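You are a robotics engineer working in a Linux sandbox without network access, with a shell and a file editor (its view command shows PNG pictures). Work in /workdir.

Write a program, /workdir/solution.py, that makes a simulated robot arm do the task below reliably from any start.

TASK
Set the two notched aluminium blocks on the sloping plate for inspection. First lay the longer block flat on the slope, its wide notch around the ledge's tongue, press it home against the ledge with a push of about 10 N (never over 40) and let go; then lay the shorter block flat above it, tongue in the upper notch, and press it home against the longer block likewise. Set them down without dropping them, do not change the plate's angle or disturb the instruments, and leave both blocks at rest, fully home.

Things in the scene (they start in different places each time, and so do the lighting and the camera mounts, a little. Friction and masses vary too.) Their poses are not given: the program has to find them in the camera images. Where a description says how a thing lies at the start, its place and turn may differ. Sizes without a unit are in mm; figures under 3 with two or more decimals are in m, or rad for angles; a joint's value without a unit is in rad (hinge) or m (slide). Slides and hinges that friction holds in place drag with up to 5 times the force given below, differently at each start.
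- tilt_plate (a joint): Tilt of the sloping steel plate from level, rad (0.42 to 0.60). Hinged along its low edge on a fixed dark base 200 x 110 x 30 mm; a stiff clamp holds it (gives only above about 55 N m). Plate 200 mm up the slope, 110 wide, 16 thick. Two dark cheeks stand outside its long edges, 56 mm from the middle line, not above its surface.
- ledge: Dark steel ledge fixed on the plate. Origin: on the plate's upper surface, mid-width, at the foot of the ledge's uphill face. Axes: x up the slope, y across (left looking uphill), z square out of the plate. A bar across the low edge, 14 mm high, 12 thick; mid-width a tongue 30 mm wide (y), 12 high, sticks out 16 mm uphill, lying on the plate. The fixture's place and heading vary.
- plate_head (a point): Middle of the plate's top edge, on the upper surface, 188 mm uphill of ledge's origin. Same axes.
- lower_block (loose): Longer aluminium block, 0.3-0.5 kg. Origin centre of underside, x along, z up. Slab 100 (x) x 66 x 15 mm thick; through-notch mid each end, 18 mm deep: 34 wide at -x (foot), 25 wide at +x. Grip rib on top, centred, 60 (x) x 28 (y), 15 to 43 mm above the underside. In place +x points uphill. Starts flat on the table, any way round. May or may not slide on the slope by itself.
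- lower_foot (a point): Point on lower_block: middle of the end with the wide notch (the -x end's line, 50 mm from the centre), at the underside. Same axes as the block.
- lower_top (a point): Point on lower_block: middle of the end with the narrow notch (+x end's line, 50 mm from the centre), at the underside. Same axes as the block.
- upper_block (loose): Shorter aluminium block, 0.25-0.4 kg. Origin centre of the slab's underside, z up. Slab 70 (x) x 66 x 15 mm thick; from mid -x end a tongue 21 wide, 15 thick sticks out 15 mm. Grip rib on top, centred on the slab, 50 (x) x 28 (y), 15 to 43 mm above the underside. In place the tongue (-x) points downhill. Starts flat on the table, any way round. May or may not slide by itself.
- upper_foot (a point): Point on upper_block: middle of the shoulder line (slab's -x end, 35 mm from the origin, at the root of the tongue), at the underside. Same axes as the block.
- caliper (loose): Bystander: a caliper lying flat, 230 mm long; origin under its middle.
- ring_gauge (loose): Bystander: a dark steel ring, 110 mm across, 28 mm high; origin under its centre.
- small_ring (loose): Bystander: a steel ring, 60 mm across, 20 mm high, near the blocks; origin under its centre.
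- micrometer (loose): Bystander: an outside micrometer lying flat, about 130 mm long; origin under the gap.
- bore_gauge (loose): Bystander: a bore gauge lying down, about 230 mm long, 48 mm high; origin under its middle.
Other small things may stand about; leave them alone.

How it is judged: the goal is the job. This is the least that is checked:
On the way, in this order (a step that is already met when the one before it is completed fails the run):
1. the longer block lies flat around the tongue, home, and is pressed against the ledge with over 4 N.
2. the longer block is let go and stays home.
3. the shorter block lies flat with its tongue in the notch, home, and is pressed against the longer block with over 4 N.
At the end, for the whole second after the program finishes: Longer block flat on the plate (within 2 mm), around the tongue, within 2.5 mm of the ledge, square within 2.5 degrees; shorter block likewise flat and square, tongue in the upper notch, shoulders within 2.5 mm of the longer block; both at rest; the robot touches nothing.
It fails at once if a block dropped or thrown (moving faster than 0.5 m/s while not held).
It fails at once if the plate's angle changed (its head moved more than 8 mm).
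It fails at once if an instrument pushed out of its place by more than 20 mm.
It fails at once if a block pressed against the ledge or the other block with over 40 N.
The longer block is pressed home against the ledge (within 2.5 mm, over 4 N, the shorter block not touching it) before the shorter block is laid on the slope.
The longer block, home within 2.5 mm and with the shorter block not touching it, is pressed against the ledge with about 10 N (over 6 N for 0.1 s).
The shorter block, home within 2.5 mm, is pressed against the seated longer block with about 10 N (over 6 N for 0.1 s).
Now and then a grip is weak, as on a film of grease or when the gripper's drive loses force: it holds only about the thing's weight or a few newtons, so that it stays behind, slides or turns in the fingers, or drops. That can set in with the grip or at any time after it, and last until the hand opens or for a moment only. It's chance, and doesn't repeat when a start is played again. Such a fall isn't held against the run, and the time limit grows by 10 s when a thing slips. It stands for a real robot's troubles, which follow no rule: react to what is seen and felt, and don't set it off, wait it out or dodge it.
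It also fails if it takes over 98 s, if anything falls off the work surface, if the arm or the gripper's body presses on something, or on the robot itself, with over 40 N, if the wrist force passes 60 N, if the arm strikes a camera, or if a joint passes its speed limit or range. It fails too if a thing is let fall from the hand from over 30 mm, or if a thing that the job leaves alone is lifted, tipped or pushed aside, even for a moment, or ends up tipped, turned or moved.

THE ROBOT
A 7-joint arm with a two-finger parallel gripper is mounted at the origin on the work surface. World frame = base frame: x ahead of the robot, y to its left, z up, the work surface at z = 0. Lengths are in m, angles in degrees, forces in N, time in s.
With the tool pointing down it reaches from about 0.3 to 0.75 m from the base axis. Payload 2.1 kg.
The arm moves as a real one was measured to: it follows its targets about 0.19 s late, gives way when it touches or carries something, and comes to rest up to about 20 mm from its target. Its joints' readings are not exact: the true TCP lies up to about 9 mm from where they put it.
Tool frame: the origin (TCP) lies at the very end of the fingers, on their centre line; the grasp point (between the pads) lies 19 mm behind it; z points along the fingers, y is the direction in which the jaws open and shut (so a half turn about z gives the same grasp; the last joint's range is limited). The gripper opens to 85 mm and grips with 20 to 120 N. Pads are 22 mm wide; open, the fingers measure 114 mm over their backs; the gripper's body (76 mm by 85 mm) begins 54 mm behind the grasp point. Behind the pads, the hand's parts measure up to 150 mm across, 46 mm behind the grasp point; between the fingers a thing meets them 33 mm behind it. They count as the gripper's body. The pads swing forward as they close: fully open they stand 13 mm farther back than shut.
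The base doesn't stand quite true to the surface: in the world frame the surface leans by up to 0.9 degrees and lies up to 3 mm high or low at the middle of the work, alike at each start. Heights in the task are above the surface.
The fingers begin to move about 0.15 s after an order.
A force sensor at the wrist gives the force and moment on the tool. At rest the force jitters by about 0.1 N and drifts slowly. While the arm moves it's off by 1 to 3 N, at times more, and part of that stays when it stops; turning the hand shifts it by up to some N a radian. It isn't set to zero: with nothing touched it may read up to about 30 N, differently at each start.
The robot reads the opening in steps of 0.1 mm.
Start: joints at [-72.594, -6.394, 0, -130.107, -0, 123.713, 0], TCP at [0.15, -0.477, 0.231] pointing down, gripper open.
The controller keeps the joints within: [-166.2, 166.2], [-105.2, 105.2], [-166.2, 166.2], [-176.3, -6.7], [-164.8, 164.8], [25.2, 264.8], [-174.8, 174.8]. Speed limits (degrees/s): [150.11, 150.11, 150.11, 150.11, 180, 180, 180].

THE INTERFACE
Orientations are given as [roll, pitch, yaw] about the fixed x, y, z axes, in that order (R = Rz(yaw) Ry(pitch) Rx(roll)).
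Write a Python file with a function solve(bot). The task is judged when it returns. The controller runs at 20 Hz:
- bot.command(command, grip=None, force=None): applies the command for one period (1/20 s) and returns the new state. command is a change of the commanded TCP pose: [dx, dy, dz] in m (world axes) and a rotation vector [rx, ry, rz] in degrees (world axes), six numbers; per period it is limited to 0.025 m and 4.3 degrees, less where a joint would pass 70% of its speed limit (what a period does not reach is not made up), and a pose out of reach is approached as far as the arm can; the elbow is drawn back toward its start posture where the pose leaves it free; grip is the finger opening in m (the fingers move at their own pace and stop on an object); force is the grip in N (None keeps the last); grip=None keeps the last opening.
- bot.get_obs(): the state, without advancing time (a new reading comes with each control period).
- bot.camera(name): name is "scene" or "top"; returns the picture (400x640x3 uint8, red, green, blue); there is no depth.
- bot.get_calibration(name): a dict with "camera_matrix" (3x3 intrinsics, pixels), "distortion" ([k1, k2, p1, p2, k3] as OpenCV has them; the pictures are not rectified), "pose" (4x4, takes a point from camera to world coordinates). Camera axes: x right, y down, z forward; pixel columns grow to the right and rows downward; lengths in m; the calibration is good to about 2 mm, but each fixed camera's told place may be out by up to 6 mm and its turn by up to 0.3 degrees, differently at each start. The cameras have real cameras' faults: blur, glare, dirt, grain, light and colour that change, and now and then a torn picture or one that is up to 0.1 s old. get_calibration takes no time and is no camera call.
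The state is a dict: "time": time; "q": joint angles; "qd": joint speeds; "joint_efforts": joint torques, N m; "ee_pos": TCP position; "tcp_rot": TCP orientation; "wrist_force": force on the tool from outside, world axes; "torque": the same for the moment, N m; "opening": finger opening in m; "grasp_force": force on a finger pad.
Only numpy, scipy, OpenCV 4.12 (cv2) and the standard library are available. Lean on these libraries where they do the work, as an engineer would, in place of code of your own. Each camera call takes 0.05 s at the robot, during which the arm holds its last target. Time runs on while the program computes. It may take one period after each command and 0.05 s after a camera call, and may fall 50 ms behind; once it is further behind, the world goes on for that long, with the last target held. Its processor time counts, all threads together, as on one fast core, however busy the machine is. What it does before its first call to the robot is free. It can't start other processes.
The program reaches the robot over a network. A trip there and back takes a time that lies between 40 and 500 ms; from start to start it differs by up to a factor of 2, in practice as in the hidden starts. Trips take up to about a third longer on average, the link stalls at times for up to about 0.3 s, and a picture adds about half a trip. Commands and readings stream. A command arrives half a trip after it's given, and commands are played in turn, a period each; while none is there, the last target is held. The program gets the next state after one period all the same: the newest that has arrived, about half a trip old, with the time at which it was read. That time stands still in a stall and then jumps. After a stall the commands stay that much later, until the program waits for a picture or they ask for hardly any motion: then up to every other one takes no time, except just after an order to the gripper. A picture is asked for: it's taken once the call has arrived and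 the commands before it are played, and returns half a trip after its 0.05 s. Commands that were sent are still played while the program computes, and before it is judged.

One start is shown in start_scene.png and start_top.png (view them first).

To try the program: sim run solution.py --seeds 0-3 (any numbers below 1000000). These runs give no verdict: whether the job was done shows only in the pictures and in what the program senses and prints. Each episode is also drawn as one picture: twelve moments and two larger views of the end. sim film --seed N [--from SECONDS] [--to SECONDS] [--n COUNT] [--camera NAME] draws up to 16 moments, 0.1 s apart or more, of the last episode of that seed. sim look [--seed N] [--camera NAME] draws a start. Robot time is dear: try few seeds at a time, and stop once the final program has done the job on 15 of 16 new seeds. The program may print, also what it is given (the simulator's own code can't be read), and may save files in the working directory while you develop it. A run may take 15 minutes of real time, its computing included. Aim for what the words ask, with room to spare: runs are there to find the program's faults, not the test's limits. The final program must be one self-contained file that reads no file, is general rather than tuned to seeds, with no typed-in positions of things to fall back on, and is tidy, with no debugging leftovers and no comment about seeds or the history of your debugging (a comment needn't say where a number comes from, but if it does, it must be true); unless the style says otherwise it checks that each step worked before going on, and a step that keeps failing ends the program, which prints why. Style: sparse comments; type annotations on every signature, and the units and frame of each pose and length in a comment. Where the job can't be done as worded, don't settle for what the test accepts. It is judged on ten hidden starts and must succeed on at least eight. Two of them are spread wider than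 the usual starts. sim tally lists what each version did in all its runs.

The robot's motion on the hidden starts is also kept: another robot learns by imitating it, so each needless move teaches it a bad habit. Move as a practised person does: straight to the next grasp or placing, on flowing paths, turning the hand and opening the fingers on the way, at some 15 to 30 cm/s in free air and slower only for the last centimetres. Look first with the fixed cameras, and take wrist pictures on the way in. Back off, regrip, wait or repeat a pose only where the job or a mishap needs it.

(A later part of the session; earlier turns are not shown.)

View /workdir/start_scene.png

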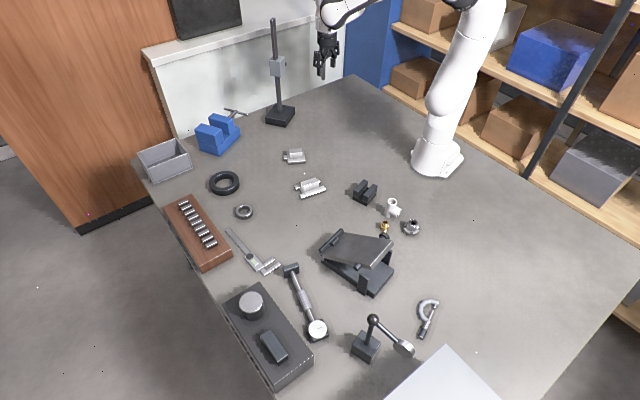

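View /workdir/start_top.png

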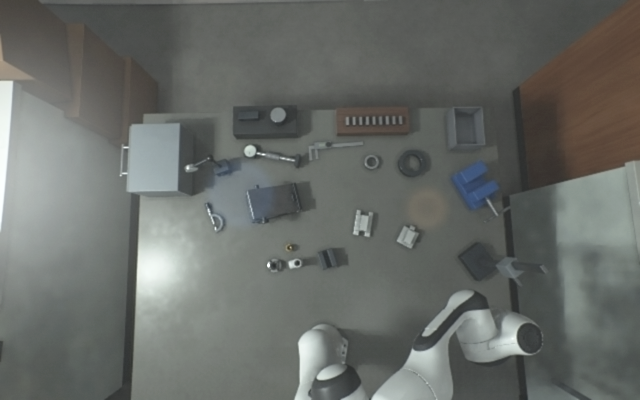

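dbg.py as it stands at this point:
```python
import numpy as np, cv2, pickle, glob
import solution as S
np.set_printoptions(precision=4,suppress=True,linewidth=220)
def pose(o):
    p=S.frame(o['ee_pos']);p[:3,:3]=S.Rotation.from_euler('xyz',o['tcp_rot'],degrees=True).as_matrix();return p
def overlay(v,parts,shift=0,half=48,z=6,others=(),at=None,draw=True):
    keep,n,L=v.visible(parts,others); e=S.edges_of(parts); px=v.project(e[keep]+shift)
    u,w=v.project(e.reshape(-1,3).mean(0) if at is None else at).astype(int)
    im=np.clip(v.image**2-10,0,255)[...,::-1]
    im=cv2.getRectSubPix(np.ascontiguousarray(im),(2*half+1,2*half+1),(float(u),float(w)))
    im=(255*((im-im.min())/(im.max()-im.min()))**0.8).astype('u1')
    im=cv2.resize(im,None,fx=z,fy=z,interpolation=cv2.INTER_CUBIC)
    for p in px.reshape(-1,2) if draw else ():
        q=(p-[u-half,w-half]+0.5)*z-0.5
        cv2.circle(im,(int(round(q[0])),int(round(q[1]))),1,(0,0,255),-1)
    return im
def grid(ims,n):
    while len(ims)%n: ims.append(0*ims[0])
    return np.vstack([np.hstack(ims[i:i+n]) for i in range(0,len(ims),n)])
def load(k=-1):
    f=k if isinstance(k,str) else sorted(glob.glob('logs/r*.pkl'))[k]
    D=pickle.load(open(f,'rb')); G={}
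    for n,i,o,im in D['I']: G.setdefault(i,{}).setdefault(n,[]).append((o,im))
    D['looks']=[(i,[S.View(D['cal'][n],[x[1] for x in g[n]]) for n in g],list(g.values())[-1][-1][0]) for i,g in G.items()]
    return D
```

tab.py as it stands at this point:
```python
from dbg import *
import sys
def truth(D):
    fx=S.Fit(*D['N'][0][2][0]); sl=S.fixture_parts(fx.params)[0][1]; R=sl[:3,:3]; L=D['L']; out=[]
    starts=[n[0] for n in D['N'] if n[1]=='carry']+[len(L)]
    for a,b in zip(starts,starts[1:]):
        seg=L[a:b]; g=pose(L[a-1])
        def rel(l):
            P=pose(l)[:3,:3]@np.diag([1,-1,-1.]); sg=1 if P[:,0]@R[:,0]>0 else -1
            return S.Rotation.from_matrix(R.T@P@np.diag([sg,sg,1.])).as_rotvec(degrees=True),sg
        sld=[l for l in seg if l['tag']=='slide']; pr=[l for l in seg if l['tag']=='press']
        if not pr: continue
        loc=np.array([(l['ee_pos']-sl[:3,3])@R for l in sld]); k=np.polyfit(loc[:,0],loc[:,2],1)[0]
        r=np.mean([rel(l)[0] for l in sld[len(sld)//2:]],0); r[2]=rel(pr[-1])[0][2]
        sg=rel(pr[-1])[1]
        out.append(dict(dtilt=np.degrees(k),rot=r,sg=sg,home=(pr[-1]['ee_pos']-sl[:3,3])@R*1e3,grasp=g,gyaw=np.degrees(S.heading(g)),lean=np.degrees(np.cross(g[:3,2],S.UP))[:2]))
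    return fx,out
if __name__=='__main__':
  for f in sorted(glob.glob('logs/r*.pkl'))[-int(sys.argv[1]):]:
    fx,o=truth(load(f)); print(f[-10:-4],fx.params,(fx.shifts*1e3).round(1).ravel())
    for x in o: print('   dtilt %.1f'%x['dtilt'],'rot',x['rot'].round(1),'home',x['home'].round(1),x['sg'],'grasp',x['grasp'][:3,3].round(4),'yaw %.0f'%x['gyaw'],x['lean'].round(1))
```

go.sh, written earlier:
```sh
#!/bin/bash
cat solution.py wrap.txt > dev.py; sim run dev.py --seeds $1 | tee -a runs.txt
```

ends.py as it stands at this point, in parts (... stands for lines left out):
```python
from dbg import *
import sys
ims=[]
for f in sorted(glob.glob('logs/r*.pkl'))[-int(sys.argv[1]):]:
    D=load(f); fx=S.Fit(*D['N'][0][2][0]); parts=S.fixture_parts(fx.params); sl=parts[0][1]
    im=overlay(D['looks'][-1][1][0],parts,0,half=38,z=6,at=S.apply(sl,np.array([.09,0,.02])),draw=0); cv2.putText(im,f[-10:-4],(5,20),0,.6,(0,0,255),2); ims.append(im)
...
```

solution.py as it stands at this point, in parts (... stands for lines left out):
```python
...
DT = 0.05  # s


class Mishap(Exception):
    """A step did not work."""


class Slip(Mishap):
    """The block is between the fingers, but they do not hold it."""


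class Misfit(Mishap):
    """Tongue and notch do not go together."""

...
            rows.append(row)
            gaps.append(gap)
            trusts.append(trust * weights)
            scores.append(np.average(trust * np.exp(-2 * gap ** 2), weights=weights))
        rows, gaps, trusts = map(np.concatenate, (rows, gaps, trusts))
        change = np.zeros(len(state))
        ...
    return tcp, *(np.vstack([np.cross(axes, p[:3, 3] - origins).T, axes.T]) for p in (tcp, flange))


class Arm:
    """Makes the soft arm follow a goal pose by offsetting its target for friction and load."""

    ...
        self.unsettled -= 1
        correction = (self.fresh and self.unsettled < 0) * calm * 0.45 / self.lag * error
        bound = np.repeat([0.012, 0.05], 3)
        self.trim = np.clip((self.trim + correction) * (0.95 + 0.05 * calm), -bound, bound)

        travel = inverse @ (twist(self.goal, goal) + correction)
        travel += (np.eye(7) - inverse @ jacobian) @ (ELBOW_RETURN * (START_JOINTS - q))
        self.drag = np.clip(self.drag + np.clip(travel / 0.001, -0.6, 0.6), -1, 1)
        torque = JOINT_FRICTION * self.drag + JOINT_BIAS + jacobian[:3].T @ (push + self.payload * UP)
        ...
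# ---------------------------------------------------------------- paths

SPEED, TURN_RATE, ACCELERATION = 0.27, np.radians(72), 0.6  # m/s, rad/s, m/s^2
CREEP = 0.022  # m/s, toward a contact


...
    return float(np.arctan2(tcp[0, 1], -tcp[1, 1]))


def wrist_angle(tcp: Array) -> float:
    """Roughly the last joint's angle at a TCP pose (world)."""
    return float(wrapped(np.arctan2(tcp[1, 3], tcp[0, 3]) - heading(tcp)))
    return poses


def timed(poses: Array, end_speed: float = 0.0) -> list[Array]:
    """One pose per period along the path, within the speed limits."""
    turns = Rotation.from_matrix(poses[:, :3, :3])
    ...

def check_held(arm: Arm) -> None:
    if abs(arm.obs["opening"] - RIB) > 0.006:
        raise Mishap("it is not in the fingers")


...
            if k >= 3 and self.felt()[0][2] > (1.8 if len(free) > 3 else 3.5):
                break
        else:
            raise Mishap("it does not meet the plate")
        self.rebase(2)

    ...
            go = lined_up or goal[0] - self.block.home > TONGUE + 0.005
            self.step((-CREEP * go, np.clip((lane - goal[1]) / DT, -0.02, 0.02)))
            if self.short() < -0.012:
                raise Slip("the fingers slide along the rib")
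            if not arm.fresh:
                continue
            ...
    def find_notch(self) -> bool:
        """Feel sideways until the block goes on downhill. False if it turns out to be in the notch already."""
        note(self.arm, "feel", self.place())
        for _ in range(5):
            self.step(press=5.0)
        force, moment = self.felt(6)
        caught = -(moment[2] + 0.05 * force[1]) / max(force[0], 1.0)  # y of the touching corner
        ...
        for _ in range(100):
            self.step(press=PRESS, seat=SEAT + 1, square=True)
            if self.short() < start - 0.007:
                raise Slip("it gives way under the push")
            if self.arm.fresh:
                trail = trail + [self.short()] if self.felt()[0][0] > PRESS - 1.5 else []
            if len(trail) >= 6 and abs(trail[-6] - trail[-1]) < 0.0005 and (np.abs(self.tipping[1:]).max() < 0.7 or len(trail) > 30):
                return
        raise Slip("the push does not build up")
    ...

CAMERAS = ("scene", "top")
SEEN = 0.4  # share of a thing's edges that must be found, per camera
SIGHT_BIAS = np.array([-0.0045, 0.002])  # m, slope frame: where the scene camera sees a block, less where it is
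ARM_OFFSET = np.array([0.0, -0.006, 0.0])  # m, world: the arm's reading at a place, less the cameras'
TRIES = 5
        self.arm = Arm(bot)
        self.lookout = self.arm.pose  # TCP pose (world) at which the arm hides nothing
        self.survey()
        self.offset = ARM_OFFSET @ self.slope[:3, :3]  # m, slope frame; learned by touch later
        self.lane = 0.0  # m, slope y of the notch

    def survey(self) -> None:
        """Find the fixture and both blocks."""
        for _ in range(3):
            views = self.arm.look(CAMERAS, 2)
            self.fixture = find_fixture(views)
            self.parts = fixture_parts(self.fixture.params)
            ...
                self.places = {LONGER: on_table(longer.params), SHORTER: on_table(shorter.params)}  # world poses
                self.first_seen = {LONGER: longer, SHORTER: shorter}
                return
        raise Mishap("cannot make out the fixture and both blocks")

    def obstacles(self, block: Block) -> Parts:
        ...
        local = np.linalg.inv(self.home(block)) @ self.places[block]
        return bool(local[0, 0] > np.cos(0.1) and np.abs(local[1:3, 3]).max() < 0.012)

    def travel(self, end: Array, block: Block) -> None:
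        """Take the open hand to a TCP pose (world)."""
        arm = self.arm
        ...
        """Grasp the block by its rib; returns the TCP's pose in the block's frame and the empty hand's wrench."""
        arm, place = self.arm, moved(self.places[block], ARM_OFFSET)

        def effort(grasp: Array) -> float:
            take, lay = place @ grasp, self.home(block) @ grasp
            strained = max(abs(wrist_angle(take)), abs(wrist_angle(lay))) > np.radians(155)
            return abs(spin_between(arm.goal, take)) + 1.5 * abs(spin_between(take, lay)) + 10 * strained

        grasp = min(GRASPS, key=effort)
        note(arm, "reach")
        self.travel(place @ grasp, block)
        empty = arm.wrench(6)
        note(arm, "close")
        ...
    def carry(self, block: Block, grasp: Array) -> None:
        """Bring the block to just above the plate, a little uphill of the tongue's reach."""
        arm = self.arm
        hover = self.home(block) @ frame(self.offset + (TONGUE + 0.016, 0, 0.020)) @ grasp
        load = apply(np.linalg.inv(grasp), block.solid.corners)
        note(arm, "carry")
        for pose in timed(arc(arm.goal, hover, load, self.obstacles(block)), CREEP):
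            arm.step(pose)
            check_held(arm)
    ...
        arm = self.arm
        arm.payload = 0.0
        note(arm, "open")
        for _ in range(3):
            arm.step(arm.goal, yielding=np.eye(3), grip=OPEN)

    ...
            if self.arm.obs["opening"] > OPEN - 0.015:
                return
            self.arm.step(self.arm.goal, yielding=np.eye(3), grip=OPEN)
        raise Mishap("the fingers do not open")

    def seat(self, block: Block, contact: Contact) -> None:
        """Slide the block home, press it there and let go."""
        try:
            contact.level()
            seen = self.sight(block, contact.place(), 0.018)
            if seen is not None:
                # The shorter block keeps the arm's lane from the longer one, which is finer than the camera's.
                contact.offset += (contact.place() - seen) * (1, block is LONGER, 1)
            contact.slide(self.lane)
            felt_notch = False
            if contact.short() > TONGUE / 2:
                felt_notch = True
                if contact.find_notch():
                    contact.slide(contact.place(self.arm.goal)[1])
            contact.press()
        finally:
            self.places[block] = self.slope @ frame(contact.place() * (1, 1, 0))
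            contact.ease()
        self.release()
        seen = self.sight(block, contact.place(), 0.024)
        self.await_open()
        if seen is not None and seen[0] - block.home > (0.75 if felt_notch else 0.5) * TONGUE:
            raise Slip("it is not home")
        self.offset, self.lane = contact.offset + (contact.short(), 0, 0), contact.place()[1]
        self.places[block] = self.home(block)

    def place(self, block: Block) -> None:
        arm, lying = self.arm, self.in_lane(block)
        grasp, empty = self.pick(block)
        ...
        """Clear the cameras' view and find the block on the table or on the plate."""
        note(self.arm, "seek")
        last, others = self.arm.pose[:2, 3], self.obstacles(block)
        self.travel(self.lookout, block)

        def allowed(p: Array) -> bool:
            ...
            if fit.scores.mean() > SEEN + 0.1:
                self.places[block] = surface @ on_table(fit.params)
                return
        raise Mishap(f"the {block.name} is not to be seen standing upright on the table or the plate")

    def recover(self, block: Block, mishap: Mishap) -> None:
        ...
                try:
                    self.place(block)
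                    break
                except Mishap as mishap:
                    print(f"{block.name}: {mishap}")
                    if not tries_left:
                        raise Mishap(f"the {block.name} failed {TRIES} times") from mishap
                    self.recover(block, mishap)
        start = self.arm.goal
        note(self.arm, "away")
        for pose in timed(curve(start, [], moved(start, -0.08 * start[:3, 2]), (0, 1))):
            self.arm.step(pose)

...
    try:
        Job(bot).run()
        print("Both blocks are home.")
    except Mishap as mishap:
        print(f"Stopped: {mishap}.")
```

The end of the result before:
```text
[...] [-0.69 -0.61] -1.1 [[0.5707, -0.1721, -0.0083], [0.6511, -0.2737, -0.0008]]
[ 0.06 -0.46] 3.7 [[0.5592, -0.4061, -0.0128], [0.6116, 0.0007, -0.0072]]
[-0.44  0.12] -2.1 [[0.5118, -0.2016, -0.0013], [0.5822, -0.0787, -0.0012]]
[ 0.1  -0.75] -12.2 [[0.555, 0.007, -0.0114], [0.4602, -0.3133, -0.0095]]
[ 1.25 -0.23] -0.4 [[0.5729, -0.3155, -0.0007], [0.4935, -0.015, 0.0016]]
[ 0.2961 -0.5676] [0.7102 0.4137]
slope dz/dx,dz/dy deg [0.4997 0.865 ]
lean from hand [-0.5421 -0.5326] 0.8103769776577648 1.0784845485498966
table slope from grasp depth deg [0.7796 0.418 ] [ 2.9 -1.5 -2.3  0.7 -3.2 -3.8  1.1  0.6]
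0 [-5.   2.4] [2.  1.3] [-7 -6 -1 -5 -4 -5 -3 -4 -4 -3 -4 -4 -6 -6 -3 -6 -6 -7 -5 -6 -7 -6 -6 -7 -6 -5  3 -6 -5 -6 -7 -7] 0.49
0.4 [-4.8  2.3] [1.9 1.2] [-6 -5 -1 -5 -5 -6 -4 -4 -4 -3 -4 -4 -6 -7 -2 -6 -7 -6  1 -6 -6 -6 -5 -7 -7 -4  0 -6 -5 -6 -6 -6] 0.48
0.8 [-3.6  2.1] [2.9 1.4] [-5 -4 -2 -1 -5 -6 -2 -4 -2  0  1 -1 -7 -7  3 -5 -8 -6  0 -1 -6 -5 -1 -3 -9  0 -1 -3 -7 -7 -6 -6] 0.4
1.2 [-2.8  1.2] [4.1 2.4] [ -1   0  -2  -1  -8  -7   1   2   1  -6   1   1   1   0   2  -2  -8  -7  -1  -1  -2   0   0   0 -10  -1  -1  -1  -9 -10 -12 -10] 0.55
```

```bash
cd /workdir; python3 - <<'E'
s=open('solution.py').read()
def rep(a,b,n=1):
    global s
    assert s.count(a)==n,(a,s.count(a))
    s=s.replace(a,b)
def between(a,b,new):
    global s
    i=s.index(a); j=s.index(b,i) if b else len(s)
    s=s[:i]+new+s[j:]
rep('''class Mishap(Exception):
    """A step did not work."""
''','''class GiveUp(Exception):
    """The job cannot go on."""


class Mishap(Exception):
    """A step did not work, but can be tried again."""
''')
rep('''class Slip(Mishap):
    """The block is between the fingers, but they do not hold it."""


''','')
s=s.replace("raise Slip(","raise Mishap(")
rep("np.average(trust * np.exp(-2 * gap ** 2), weights=weights)","(trust * np.exp(-2 * gap ** 2)) @ weights / max(weights.sum(), 10)")
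between("def wrist_angle(","def timed(",'''def bearing(tcp: Array) -> float:
    return float(np.arctan2(tcp[1, 3], tcp[0, 3]))


def wrist_angle(tcp: Array) -> float:
    """The last joint's angle at a TCP pose (world)."""
    q = np.array([bearing(tcp), 0.2, 0, -2.2, 0, 2.4, wrapped(bearing(tcp) - heading(tcp))])
    for _ in range(6):
        pose, jacobian, _ = kinematics(q)
        inverse = np.linalg.pinv(jacobian)
        q += limited(inverse @ twist(pose, tcp) + 15 * elbow_drift(q, jacobian, inverse), 0.6)
    return float(wrapped(q[6]))


def spin_between(start: Array, end: Array) -> float:
    """Turn of the hand about the vertical between TCP poses (world) that keeps the last joint in range."""
    rough = bearing(end) - bearing(start) - wrist_angle(end) + wrist_angle(start)
    return float(rough + wrapped(heading(end) - heading(start) - rough))


def curve(start: Array, via: Sequence[Array], end: Array, spin: float = 0.0,
          turning: tuple[float, float] = (0, 1)) -> Array:
    """TCP poses (world) along a spline steered by via points (m, world).

    The hand spins by about spin and takes on the end's lean over the part of the way given by turning.
    """
    points = np.array([start[:3, 3], *via, end[:3, 3]])
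    degree = min(3, len(points) - 1)
    knots = np.r_[[0] * degree, np.linspace(0, 1, len(points) - degree + 1), [1] * degree]
    s = np.linspace(0, 1, 100)
    share = np.clip((s - turning[0]) / (turning[1] - turning[0]), 0, 1)
    share = (share * share * (3 - 2 * share))[:, None]
    lean = [np.cross(pose[:3, 2], UP) / np.sinc(np.arccos(min(1, -pose[2, 2])) / np.pi) for pose in (start, end)]
    upright = [moved(pose, np.zeros(3), -turn) for pose, turn in zip((start, end), lean)]
    spin += wrapped(twist(*upright)[5] - spin)
    turns = Rotation.from_rotvec(lean[0] + share * (lean[1] - lean[0])) * Rotation.from_rotvec(share * spin * UP)
    poses = np.tile(np.eye(4), (len(s), 1, 1))
    poses[:, :3, :3] = turns.as_matrix() @ upright[0][:3, :3]
    poses[:, :3, 3] = BSpline(knots, points, degree)(s)
    return poses


def arc(start: Array, end: Array, load: Array, obstacles: Parts, leaving: bool, arriving: bool) -> Array:
    """A low path between TCP poses (world), leaving and arriving along the fingers where asked.

    It is raised until the load's points (m, tool frame) clear the obstacles and the things on the table.
    """
    spin = spin_between(start, end)
    for lift in np.arange(0, 0.16, 0.02):
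        out, back = ([pose[:3, 3] - 0.05 * pose[:3, 2], pose[:3, 3] - 0.09 * pose[:3, 2] + lift * UP]
                     for pose in (start, end))
        poses = curve(start, out * leaving + back[::-1] * arriving, end, spin,
                      (0.15 * leaving * (1 if arriving else 3), 0.85 if leaving else 0.75))
        away = [p for p in poses[::2] if min(np.linalg.norm(p[:3, 3] - e[:3, 3]) for e in (start, end)) > 0.06]
        if not away:
            break
        points = np.concatenate([apply(p, load) for p in away])
        gap = min(solid.distance(apply(np.linalg.inv(pose), points)).min() for solid, pose in obstacles)
        if gap > 0.025 and points[:, 2].min() > 0.05:
            break
    return poses


''')
rep("class Arm:",'''def elbow_drift(q: Array, jacobian: Array, inverse: Array) -> Array:
    """Joint motion per period as the controller draws the elbow back toward its start posture."""
    return (np.eye(7) - inverse @ jacobian) @ (ELBOW_RETURN * (START_JOINTS - q))


class Arm:''')
rep('''correction)
        travel += (np.eye(7) - inverse @ jacobian) @ (ELBOW_RETURN * (START_JOINTS - q))
''','''correction) + elbow_drift(q, jacobian, inverse)
''')
rep('raise Mishap("it does not meet the plate")','raise GiveUp("the plate is not where the cameras showed it")')
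rep('raise Mishap("cannot make out','raise GiveUp("cannot make out')
rep('raise Mishap(f"the {block.name} is not to','raise GiveUp(f"the {block.name} is not to')
rep('raise Mishap(f"the {block.name} failed','raise GiveUp(f"the {block.name} failed')
rep('raise Mishap("the fingers do not open")','raise GiveUp("the fingers do not open")')
rep('''    except Mishap as mishap:
        print(f"Stopped: {mishap}.")''','''    except GiveUp as reason:
        print(f"Stopped: {reason}.")''')
rep("or len(trail) > 30)","or len(trail) > 20)")
rep("np.array([-0.0045, 0.002])","np.array([-0.0055, 0.002])")
rep("TRIES = 5","ARM_SKEW = np.radians([-0.55, -0.55, 0.25])  # rotation vector, world: the same for the hand's turn\nTRIES = 5")
rep("# m, slope frame; learned by touch later","# m, slope frame: the same at the plate")
between("    def travel(","        def effort(",'''    def travel(self, end: Array, block: Block, arriving: bool) -> None:
        """Take the open hand to a TCP pose (world)."""
        arm = self.arm
        gap = np.abs(np.linalg.inv(end) @ arm.goal - np.eye(4))
        if gap[:3, :3].max() < 0.2 and np.all(gap[:3, 3] < (0.06, 0.012, 0.02)):
            path = curve(arm.goal, [], end)
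        else:
            leaving = any(np.linalg.norm(arm.goal[:3, 3] - pose[:3, 3]) < 0.08 for pose in self.places.values())
            path = arc(arm.goal, end, HAND.corners[:24], self.obstacles(block), leaving or not arriving, arriving)
        for pose in timed(path):
            arm.step(pose, grip=OPEN)

    def pick(self, block: Block) -> tuple[Array, Array]:
        """Grasp the block by its rib; returns the TCP's pose in the block's frame and the empty hand's wrench."""
        arm = self.arm
        place = moved(self.places[block], self.slope[:3, :3] @ self.offset if self.in_lane(block) else ARM_OFFSET, ARM_SKEW)

''')
rep('''            strained = max(abs(wrist_angle(take)), abs(wrist_angle(lay))) > np.radians(155)
            return abs(spin_between(arm.goal, take)) + 1.5 * abs(spin_between(take, lay)) + 10 * strained
''','''            strain = max(0, abs(wrist_angle(take)) - WRIST_RANGE, abs(wrist_angle(lay)) - WRIST_RANGE)
            return abs(spin_between(arm.goal, take)) + 1.5 * abs(spin_between(take, lay)) + 40 * strain
''')
rep("CREEP = 0.022","WRIST_RANGE = np.radians(155)\nCREEP = 0.022")
rep("self.travel(place @ grasp, block)","self.travel(place @ grasp, block, arriving=True)")
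rep("self.travel(self.lookout, block)","self.travel(self.lookout, block, arriving=False)")
rep("        hover = self.home(block) @ frame(self.offset + (TONGUE + 0.016, 0, 0.020)) @ grasp\n","""        hover = self.home(block) @ frame(self.offset + (TONGUE + 0.014, 0, 0.016))
        hover = moved(hover, np.zeros(3), ARM_SKEW) @ grasp
""")
rep("load, self.obstacles(block)), CREEP)","load, self.obstacles(block), True, True), CREEP)")
rep('''        for _ in range(3):
            arm.step(arm.goal, yielding=np.eye(3), grip=OPEN)''','''        for _ in range(5):
            arm.step(arm.goal, yielding=np.eye(3), grip=OPEN)''')
between("    def seat(","    def place(self, block",'''    def seat(self, block: Block, contact: Contact) -> None:
        """Slide the block home, press it there and let go."""
        try:
            contact.level()
            seen = self.sight(block, contact.place(), 0.018)
            if seen is not None:
                # The shorter block keeps the arm's lane from the longer one, which is finer than the camera's.
                contact.offset += (contact.place() - seen) * (1, block is LONGER, 1)
                self.offset[1] = contact.offset[1]
            contact.slide(self.lane if contact.short() > TONGUE else contact.place()[1])
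            caught = contact.short() > (0.004 if seen is None else NOT_HOME)
            if caught and contact.find_notch():
                contact.slide(contact.place(self.arm.goal)[1])
            contact.press()
        finally:
            self.places[block] = self.slope @ frame(np.r_[np.clip(contact.place()[:2], (block.home, -0.01), (1, 0.01)), 0])
            contact.ease()
        self.release()
        seen = self.sight(block, contact.place(), 0.024)
        self.await_open()
        if seen is not None and seen[0] - block.home > NOT_HOME:
            raise Mishap("it is not home")
        self.lane = contact.place()[1]
        self.places[block] = self.home(block)

''')
rep("TRIES = 5","NOT_HOME = 0.0105  # m short of home, as seen, beyond which the tongue is not in the notch\nTRIES = 5")
rep("moved(start, -0.08 * start[:3, 2]), (0, 1))","moved(start, -0.08 * start[:3, 2]))")
open('solution.py','w').write(s)
E
cat > t11.py <<'E'
from dbg import *
import time
for f in sorted(glob.glob('logs/r*.pkl'))[-4:]:
    L=load(f)['L']; t=time.time(); print([int(np.degrees(S.wrist_angle(pose(l)))-l['q'][6]) for l in L[::40]],time.time()-t)
E
python3 t11.py; ./go.sh 8-13 | sed 's/array//g'; python3 tab.py 6; python3 ends.py 6
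```

View /workdir/z2.png

```text
[0, -2, -4, 0, 0, 0, 0, 0, 0, 0, 0, 0] 0.07864141464233398
[0, -4, -5, 0, 0, 0, 0, 0, 0, 0, 0, 0, 0, 0] 0.04221653938293457
[0, 5, -8, 1, 0, 0, 0, 0, 2, 1, 0, 0, 0, 0, 0] 0.06675028800964355
[0, -2, -4, 0, 0, 0, 0, 0, 4, 0, 0, 0, 0, 0] 0.06045174598693848
seed 8: ran (36.88 s, 2.13 s of it while the program computed)
  peaks (forces smoothed over 0.04 s; joint_speed as a share of its limit): {'wrist_N': 11.5, 'joint_speed': 0.36}
  printed:
    3.1 fit (([0.5289, 0.1275, 1.8122, 0.5639]), ([0.69, 0.53])) (([0.5564, 0.0096, 3.6244]), ([0.47, 0.82])) (([ 0.4618, -0.3093,  4.6069]), ([0.41, 0.79])) 8
    13.2 seen (([0.0774, 0.0034, 0.0061]), ([0.53])) [ 0.0806 -0.0005 -0.0015]
    16.4 press [ 0.0576  0.0001 -0.0004]
    19.0 seen (([0.0424, 0.0011, 0.0014]), ([0.48])) [ 0.0573 -0.0002 -0.0005]
    30.2 seen (([0.159 , 0.002 , 0.0069]), ([0.6])) [ 0.1652 -0.0017  0.004 ]
    31.9 press [ 0.1387  0.0005 -0.0003]
    33.8 seen (([0.1335, 0.0032, 0.0073]), ([0.46])) [ 0.1384  0.0001 -0.    ]
    Both blocks are home.
    logs/r179921860795.pkl
seed 9: ran (29.89 s, 1.48 s of it while the program computed)
  peaks (forces smoothed over 0.04 s; joint_speed as a share of its limit): {'wrist_N': 11.63, 'joint_speed': 0.42}
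  printed:
    2.2 fit (([0.6254, 0.1024, 1.7937, 0.5685]), ([0.73, 0.59])) (([ 0.5729, -0.3152,  3.5089]), ([0.78, 0.67])) (([ 0.4933, -0.0154,  0.3061]), ([0.7 , 0.58])) 7
    11.2 seen (([ 0.0865, -0.0004,  0.0096]), ([0.76])) [ 0.0796 -0.001   0.0026]
    13.6 press [0.0509 0.0018 0.0007]
    15.1 seen (([ 0.0453,  0.0036, -0.0026]), ([0.68])) [0.0508 0.0012 0.0008]
    23.5 seen (([0.1614, 0.0003, 0.0057]), ([0.56])) [ 0.1646 -0.0021  0.0024]
    25.5 press [0.1368 0.0012 0.0004]
    27.1 seen (([0.1303, 0.0037, 0.0047]), ([0.67])) [0.1366 0.0008 0.0006]
    Both blocks are home.
    logs/r179921859156.pkl
seed 10: ran (66.42 s, 2.11 s of it while the program computed)
  peaks (forces smoothed over 0.04 s; joint_speed as a share of its limit): {'wrist_N': 17.08, 'joint_speed': 0.37}
  printed:
    2.9 fit (([ 0.5754, -0.0195,  1.278 ,  0.5281]), ([0.61, 0.6 ])) (([ 0.541 , -0.1391,  2.7572]), ([0.71, 0.76])) (([ 0.6296, -0.2311,  3.6694]), ([0.72, 0.77])) 7
    11.3 seen (([ 0.076 ,  0.0026, -0.0061]), ([0.65])) [ 0.0802 -0.0018  0.0043]
    13.6 press [ 0.0478 -0.0003  0.0002]
    15.3 seen (([ 0.0588,  0.0013, -0.0132]), ([0.6])) [ 0.0474 -0.0002  0.0003]
    longer block: it is not home
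    15.9 seen (([ 0.0585,  0.0023, -0.0154]), ([0.64])) [0.05 0.   0.  ]
    17.7 seen (([0.0428, 0.003 , 0.0037]), ([0.6])) [ 0.065   0.0004 -0.0001]
    18.5 press [0.0482 0.0009 0.0001]
    20.0 seen (([0.0589, 0.0024, 0.0025]), ([0.57])) [0.048  0.0009 0.    ]
    longer block: it is not home
    20.5 seen (([0.043 , 0.0038, 0.0014]), ([0.62])) [0.05  0.001 0.   ]
    22.3 seen (([ 0.0586,  0.002 , -0.0087]), ([0.65])) [0.0463 0.0003 0.001 ]
    23.1 feel [ 0.0628 -0.0001  0.0002]
    23.4 feel2 0.02223116414501905
    27.2 press [ 0.0626 -0.0051  0.0008]
    29.0 seen (([ 0.0592, -0.0019, -0.0149]), ([0.59])) [ 0.063  -0.0045  0.0006]
    longer block: it is not home
    29.5 seen (([ 0.0591, -0.0013, -0.0201]), ([0.62])) [ 0.063  -0.0054  0.    ]
    31.5 seen (([ 0.0437, -0.    , -0.0014]), ([0.58])) [ 0.0671 -0.0032 -0.001 ]
    32.3 press [ 0.049  -0.0023  0.0002]
    34.6 seen (([ 0.059 , -0.0008, -0.0006]), ([0.61])) [ 0.0486 -0.0021  0.0005]
    longer block: it is not home
    35.1 seen (([0.0424, 0.0004, 0.014 ]), ([0.6])) [ 0.05   -0.0022  0.    ]
    36.9 seen (([0.0428, 0.0008, 0.005 ]), ([0.63])) [ 0.0459 -0.0016  0.0006]
    37.8 press [ 0.0477 -0.0011  0.0002]
    39.3 seen (([0.0422, 0.0013, 0.0061]), ([0.55])) [ 0.0478 -0.001   0.0001]
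    48.5 seen (([ 0.1814,  0.0003, -0.0034]), ([0.59])) [ 0.1658 -0.0019  0.0029]
    51.0 feel [0.146  0.0001 0.0003]
    51.3 feel2 -0.033327646224799334
    60.7 press [0.1484 0.008  0.0007]
    63.5 seen (([0.1269, 0.007 , 0.0029]), ([0.49])) [0.1463 0.0059 0.0003]
    Both blocks are home.
    logs/r179921867228.pkl
seed 11: ran (30.08 s, 1.48 s of it while the program computed)
  peaks (forces smoothed over 0.04 s; joint_speed as a share of its limit): {'wrist_N': 10.71, 'joint_speed': 0.36}
  printed:
    2.3 fit (([0.4708, 0.1937, 1.1978, 0.4521]), ([0.67, 0.75])) (([ 0.4546, -0.1893,  1.5546]), ([0.64, 0.38])) (([ 0.4943, -0.4113,  5.5781]), ([0.55, 0.64])) 7
    10.0 seen (([0.0704, 0.0054, 0.0054]), ([0.64])) [ 0.0805 -0.002   0.0028]
    12.2 press [ 0.0499 -0.0005 -0.    ]
    13.8 seen (([ 0.0434,  0.0021, -0.0052]), ([0.55])) [ 0.0497 -0.0002  0.    ]
    23.8 seen (([0.1568, 0.0017, 0.0042]), ([0.6])) [ 0.1665 -0.0014  0.0034]
    25.8 press [ 0.1349  0.0009 -0.    ]
    27.3 seen (([0.1296, 0.0043, 0.008 ]), ([0.64])) [0.1349 0.001  0.0001]
    Both blocks are home.
    logs/r179921859484.pkl
seed 12: ran (31.88 s, 2.02 s of it while the program computed)
  peaks (forces smoothed over 0.04 s; joint_speed as a share of its limit): {'wrist_N': 10.63, 'joint_speed': 0.4}
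  printed:
    2.7 fit (([0.5553, 0.1414, 1.3121, 0.4878]), ([0.6, 0.6])) (([ 0.52  , -0.3737,  4.1287]), ([0.66, 0.58])) (([ 0.5762, -0.1427,  3.9934]), ([0.63, 0.69])) 7
    12.0 seen (([ 0.0851,  0.0026, -0.0091]), ([0.56])) [ 0.0809 -0.0022  0.0047]
    14.4 press [0.0514 0.0004 0.0001]
    16.1 seen (([0.0459, 0.0021, 0.001 ]), ([0.57])) [0.0512 0.0004 0.0001]
    24.3 seen (([ 0.1643,  0.003 , -0.0174]), ([0.55])) [ 0.165  -0.0019  0.0038]
    27.3 press [ 0.1347  0.0015 -0.0001]
    28.9 seen (([ 0.1304,  0.0051, -0.0056]), ([0.68])) [ 0.1345  0.0016 -0.    ]
    Both blocks are home.
    logs/r179921866813.pkl
seed 13: ran (31.57 s, 1.46 s of it while the program computed)
  peaks (forces smoothed over 0.04 s; joint_speed as a share of its limit): {'wrist_N': 11.85, 'joint_speed': 0.27}
  printed:
    2.2 fit (([0.5093, 0.1338, 1.3846, 0.451 ]), ([0.75, 0.66])) (([ 0.5674, -0.0343,  2.5161]), ([0.76, 0.86])) (([ 0.493 , -0.2572,  0.9425]), ([0.77, 0.73])) 7
    10.7 seen (([ 0.0809, -0.0024, -0.0002]), ([0.72])) [ 0.0805 -0.0022  0.0024]
    13.2 press [0.0515 0.0011 0.0002]
    15.0 seen (([ 0.0454,  0.0031, -0.0091]), ([0.68])) [0.051  0.0009 0.0002]
    24.0 seen (([ 0.1567,  0.002 , -0.0051]), ([0.7])) [ 0.1657 -0.0015  0.0042]
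    26.4 press [0.1366 0.0012 0.0001]
    28.8 seen (([ 0.1296,  0.0044, -0.0087]), ([0.6])) [0.1366 0.0012 0.0003]
    Both blocks are home.
    logs/r179921867251.pkl
seed 8 drawn, picture: /workdir/pics/film_26_8.png
seed 9 drawn, picture: /workdir/pics/film_26_9.png
seed 10 drawn, picture: /workdir/pics/film_26_10.png
seed 11 drawn, picture: /workdir/pics/film_26_11.png
seed 12 drawn, picture: /workdir/pics/film_26_12.png
seed 13 drawn, picture: /workdir/pics/film_26_13.png
6 run
859156 [0.6254 0.1024 1.7937 0.5685] [-4.3  2.  -1.8  4.3 -2.1  1.1]
   dtilt -0.8 rot [-0.4  1.8  0.1] home [33.5  4.5 27.7] -1 grasp [ 0.573  -0.3214  0.0209] yaw 21 [-0.6 -0.6]
   dtilt -0.7 rot [-1.   2.1 -0.1] home [129.7   4.3  26.9] 1 grasp [ 0.4955 -0.0218  0.0225] yaw 18 [-0.6 -0.8]
859484 [0.4708 0.1937 1.1978 0.4521] [ 2.6 -1.3 -0.5 -2.5  1.3  2.4]
   dtilt 0.4 rot [-0.8  0.6  0.6] home [49.2 -7.1 26.1] -1 grasp [ 0.4557 -0.1958  0.0226] yaw -91 [-0.7 -0.7]
   dtilt 0.3 rot [-0.9 -0.5  0.5] home [133.5  -5.9  26.9] 1 grasp [ 0.4946 -0.4171  0.0225] yaw -40 [-0.5 -0.6]
860795 [0.5289 0.1275 1.8122 0.5639] [ 1.3 -0.3 -4.4 -1.3  0.2  0.6]
   dtilt 1.6 rot [-0.6 -1.5  0.1] home [49.5 -0.4 22.5] -1 grasp [0.556  0.0039 0.021 ] yaw 28 [-0.6 -0.5]
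   dtilt 0.9 rot [-0.6 -0.8  0. ] home [133.6  -0.   27.8] 1 grasp [ 0.4633 -0.3157  0.022 ] yaw -96 [-0.7 -0.7]
866813 [0.5553 0.1414 1.3121 0.4878] [ 0.9 -2.2 -1.4 -0.9  2.2  2.8]
   dtilt 0.2 rot [-0.5  0.2  0.6] home [36.1 -3.6 28.5] 1 grasp [ 0.5203 -0.38    0.0212] yaw -123 [-0.6 -0.5]
   dtilt 0.5 rot [-0.5  0.2  0.7] home [124.3  -2.   27.3] -1 grasp [ 0.5779 -0.1487  0.0218] yaw 49 [-0.6 -0.7]
867228 [ 0.5754 -0.0195  1.278   0.5281] [ 1.8  1.8 -1.7 -1.7 -1.8  0.3]
   dtilt 1.8 rot [-0.4  0.4  0.6] home [40.3 -3.8 24.7] -1 grasp [ 0.5408 -0.1459  0.0224] yaw -22 [-0.7 -0.6]
   dtilt -0.3 rot [-0.1  1.3  1.7] home [120.1   2.3  26.8] -1 grasp [ 0.6312 -0.2383  0.022 ] yaw 30 [-0.7 -0.8]
867251 [0.5093 0.1338 1.3846 0.451 ] [-6.1 -2.2  0.1  6.1  2.2 -2.2]
   dtilt -0.1 rot [-0.1  1.2  0.4] home [40.2  2.3 26.1] -1 grasp [ 0.5667 -0.0415  0.0205] yaw -36 [-0.7 -0.5]
   dtilt -0.2 rot [-0.8  2.   0.8] home [135.    3.1  28. ] -1 grasp [ 0.4937 -0.263   0.021 ] yaw -126 [-0.6 -0.6]
```

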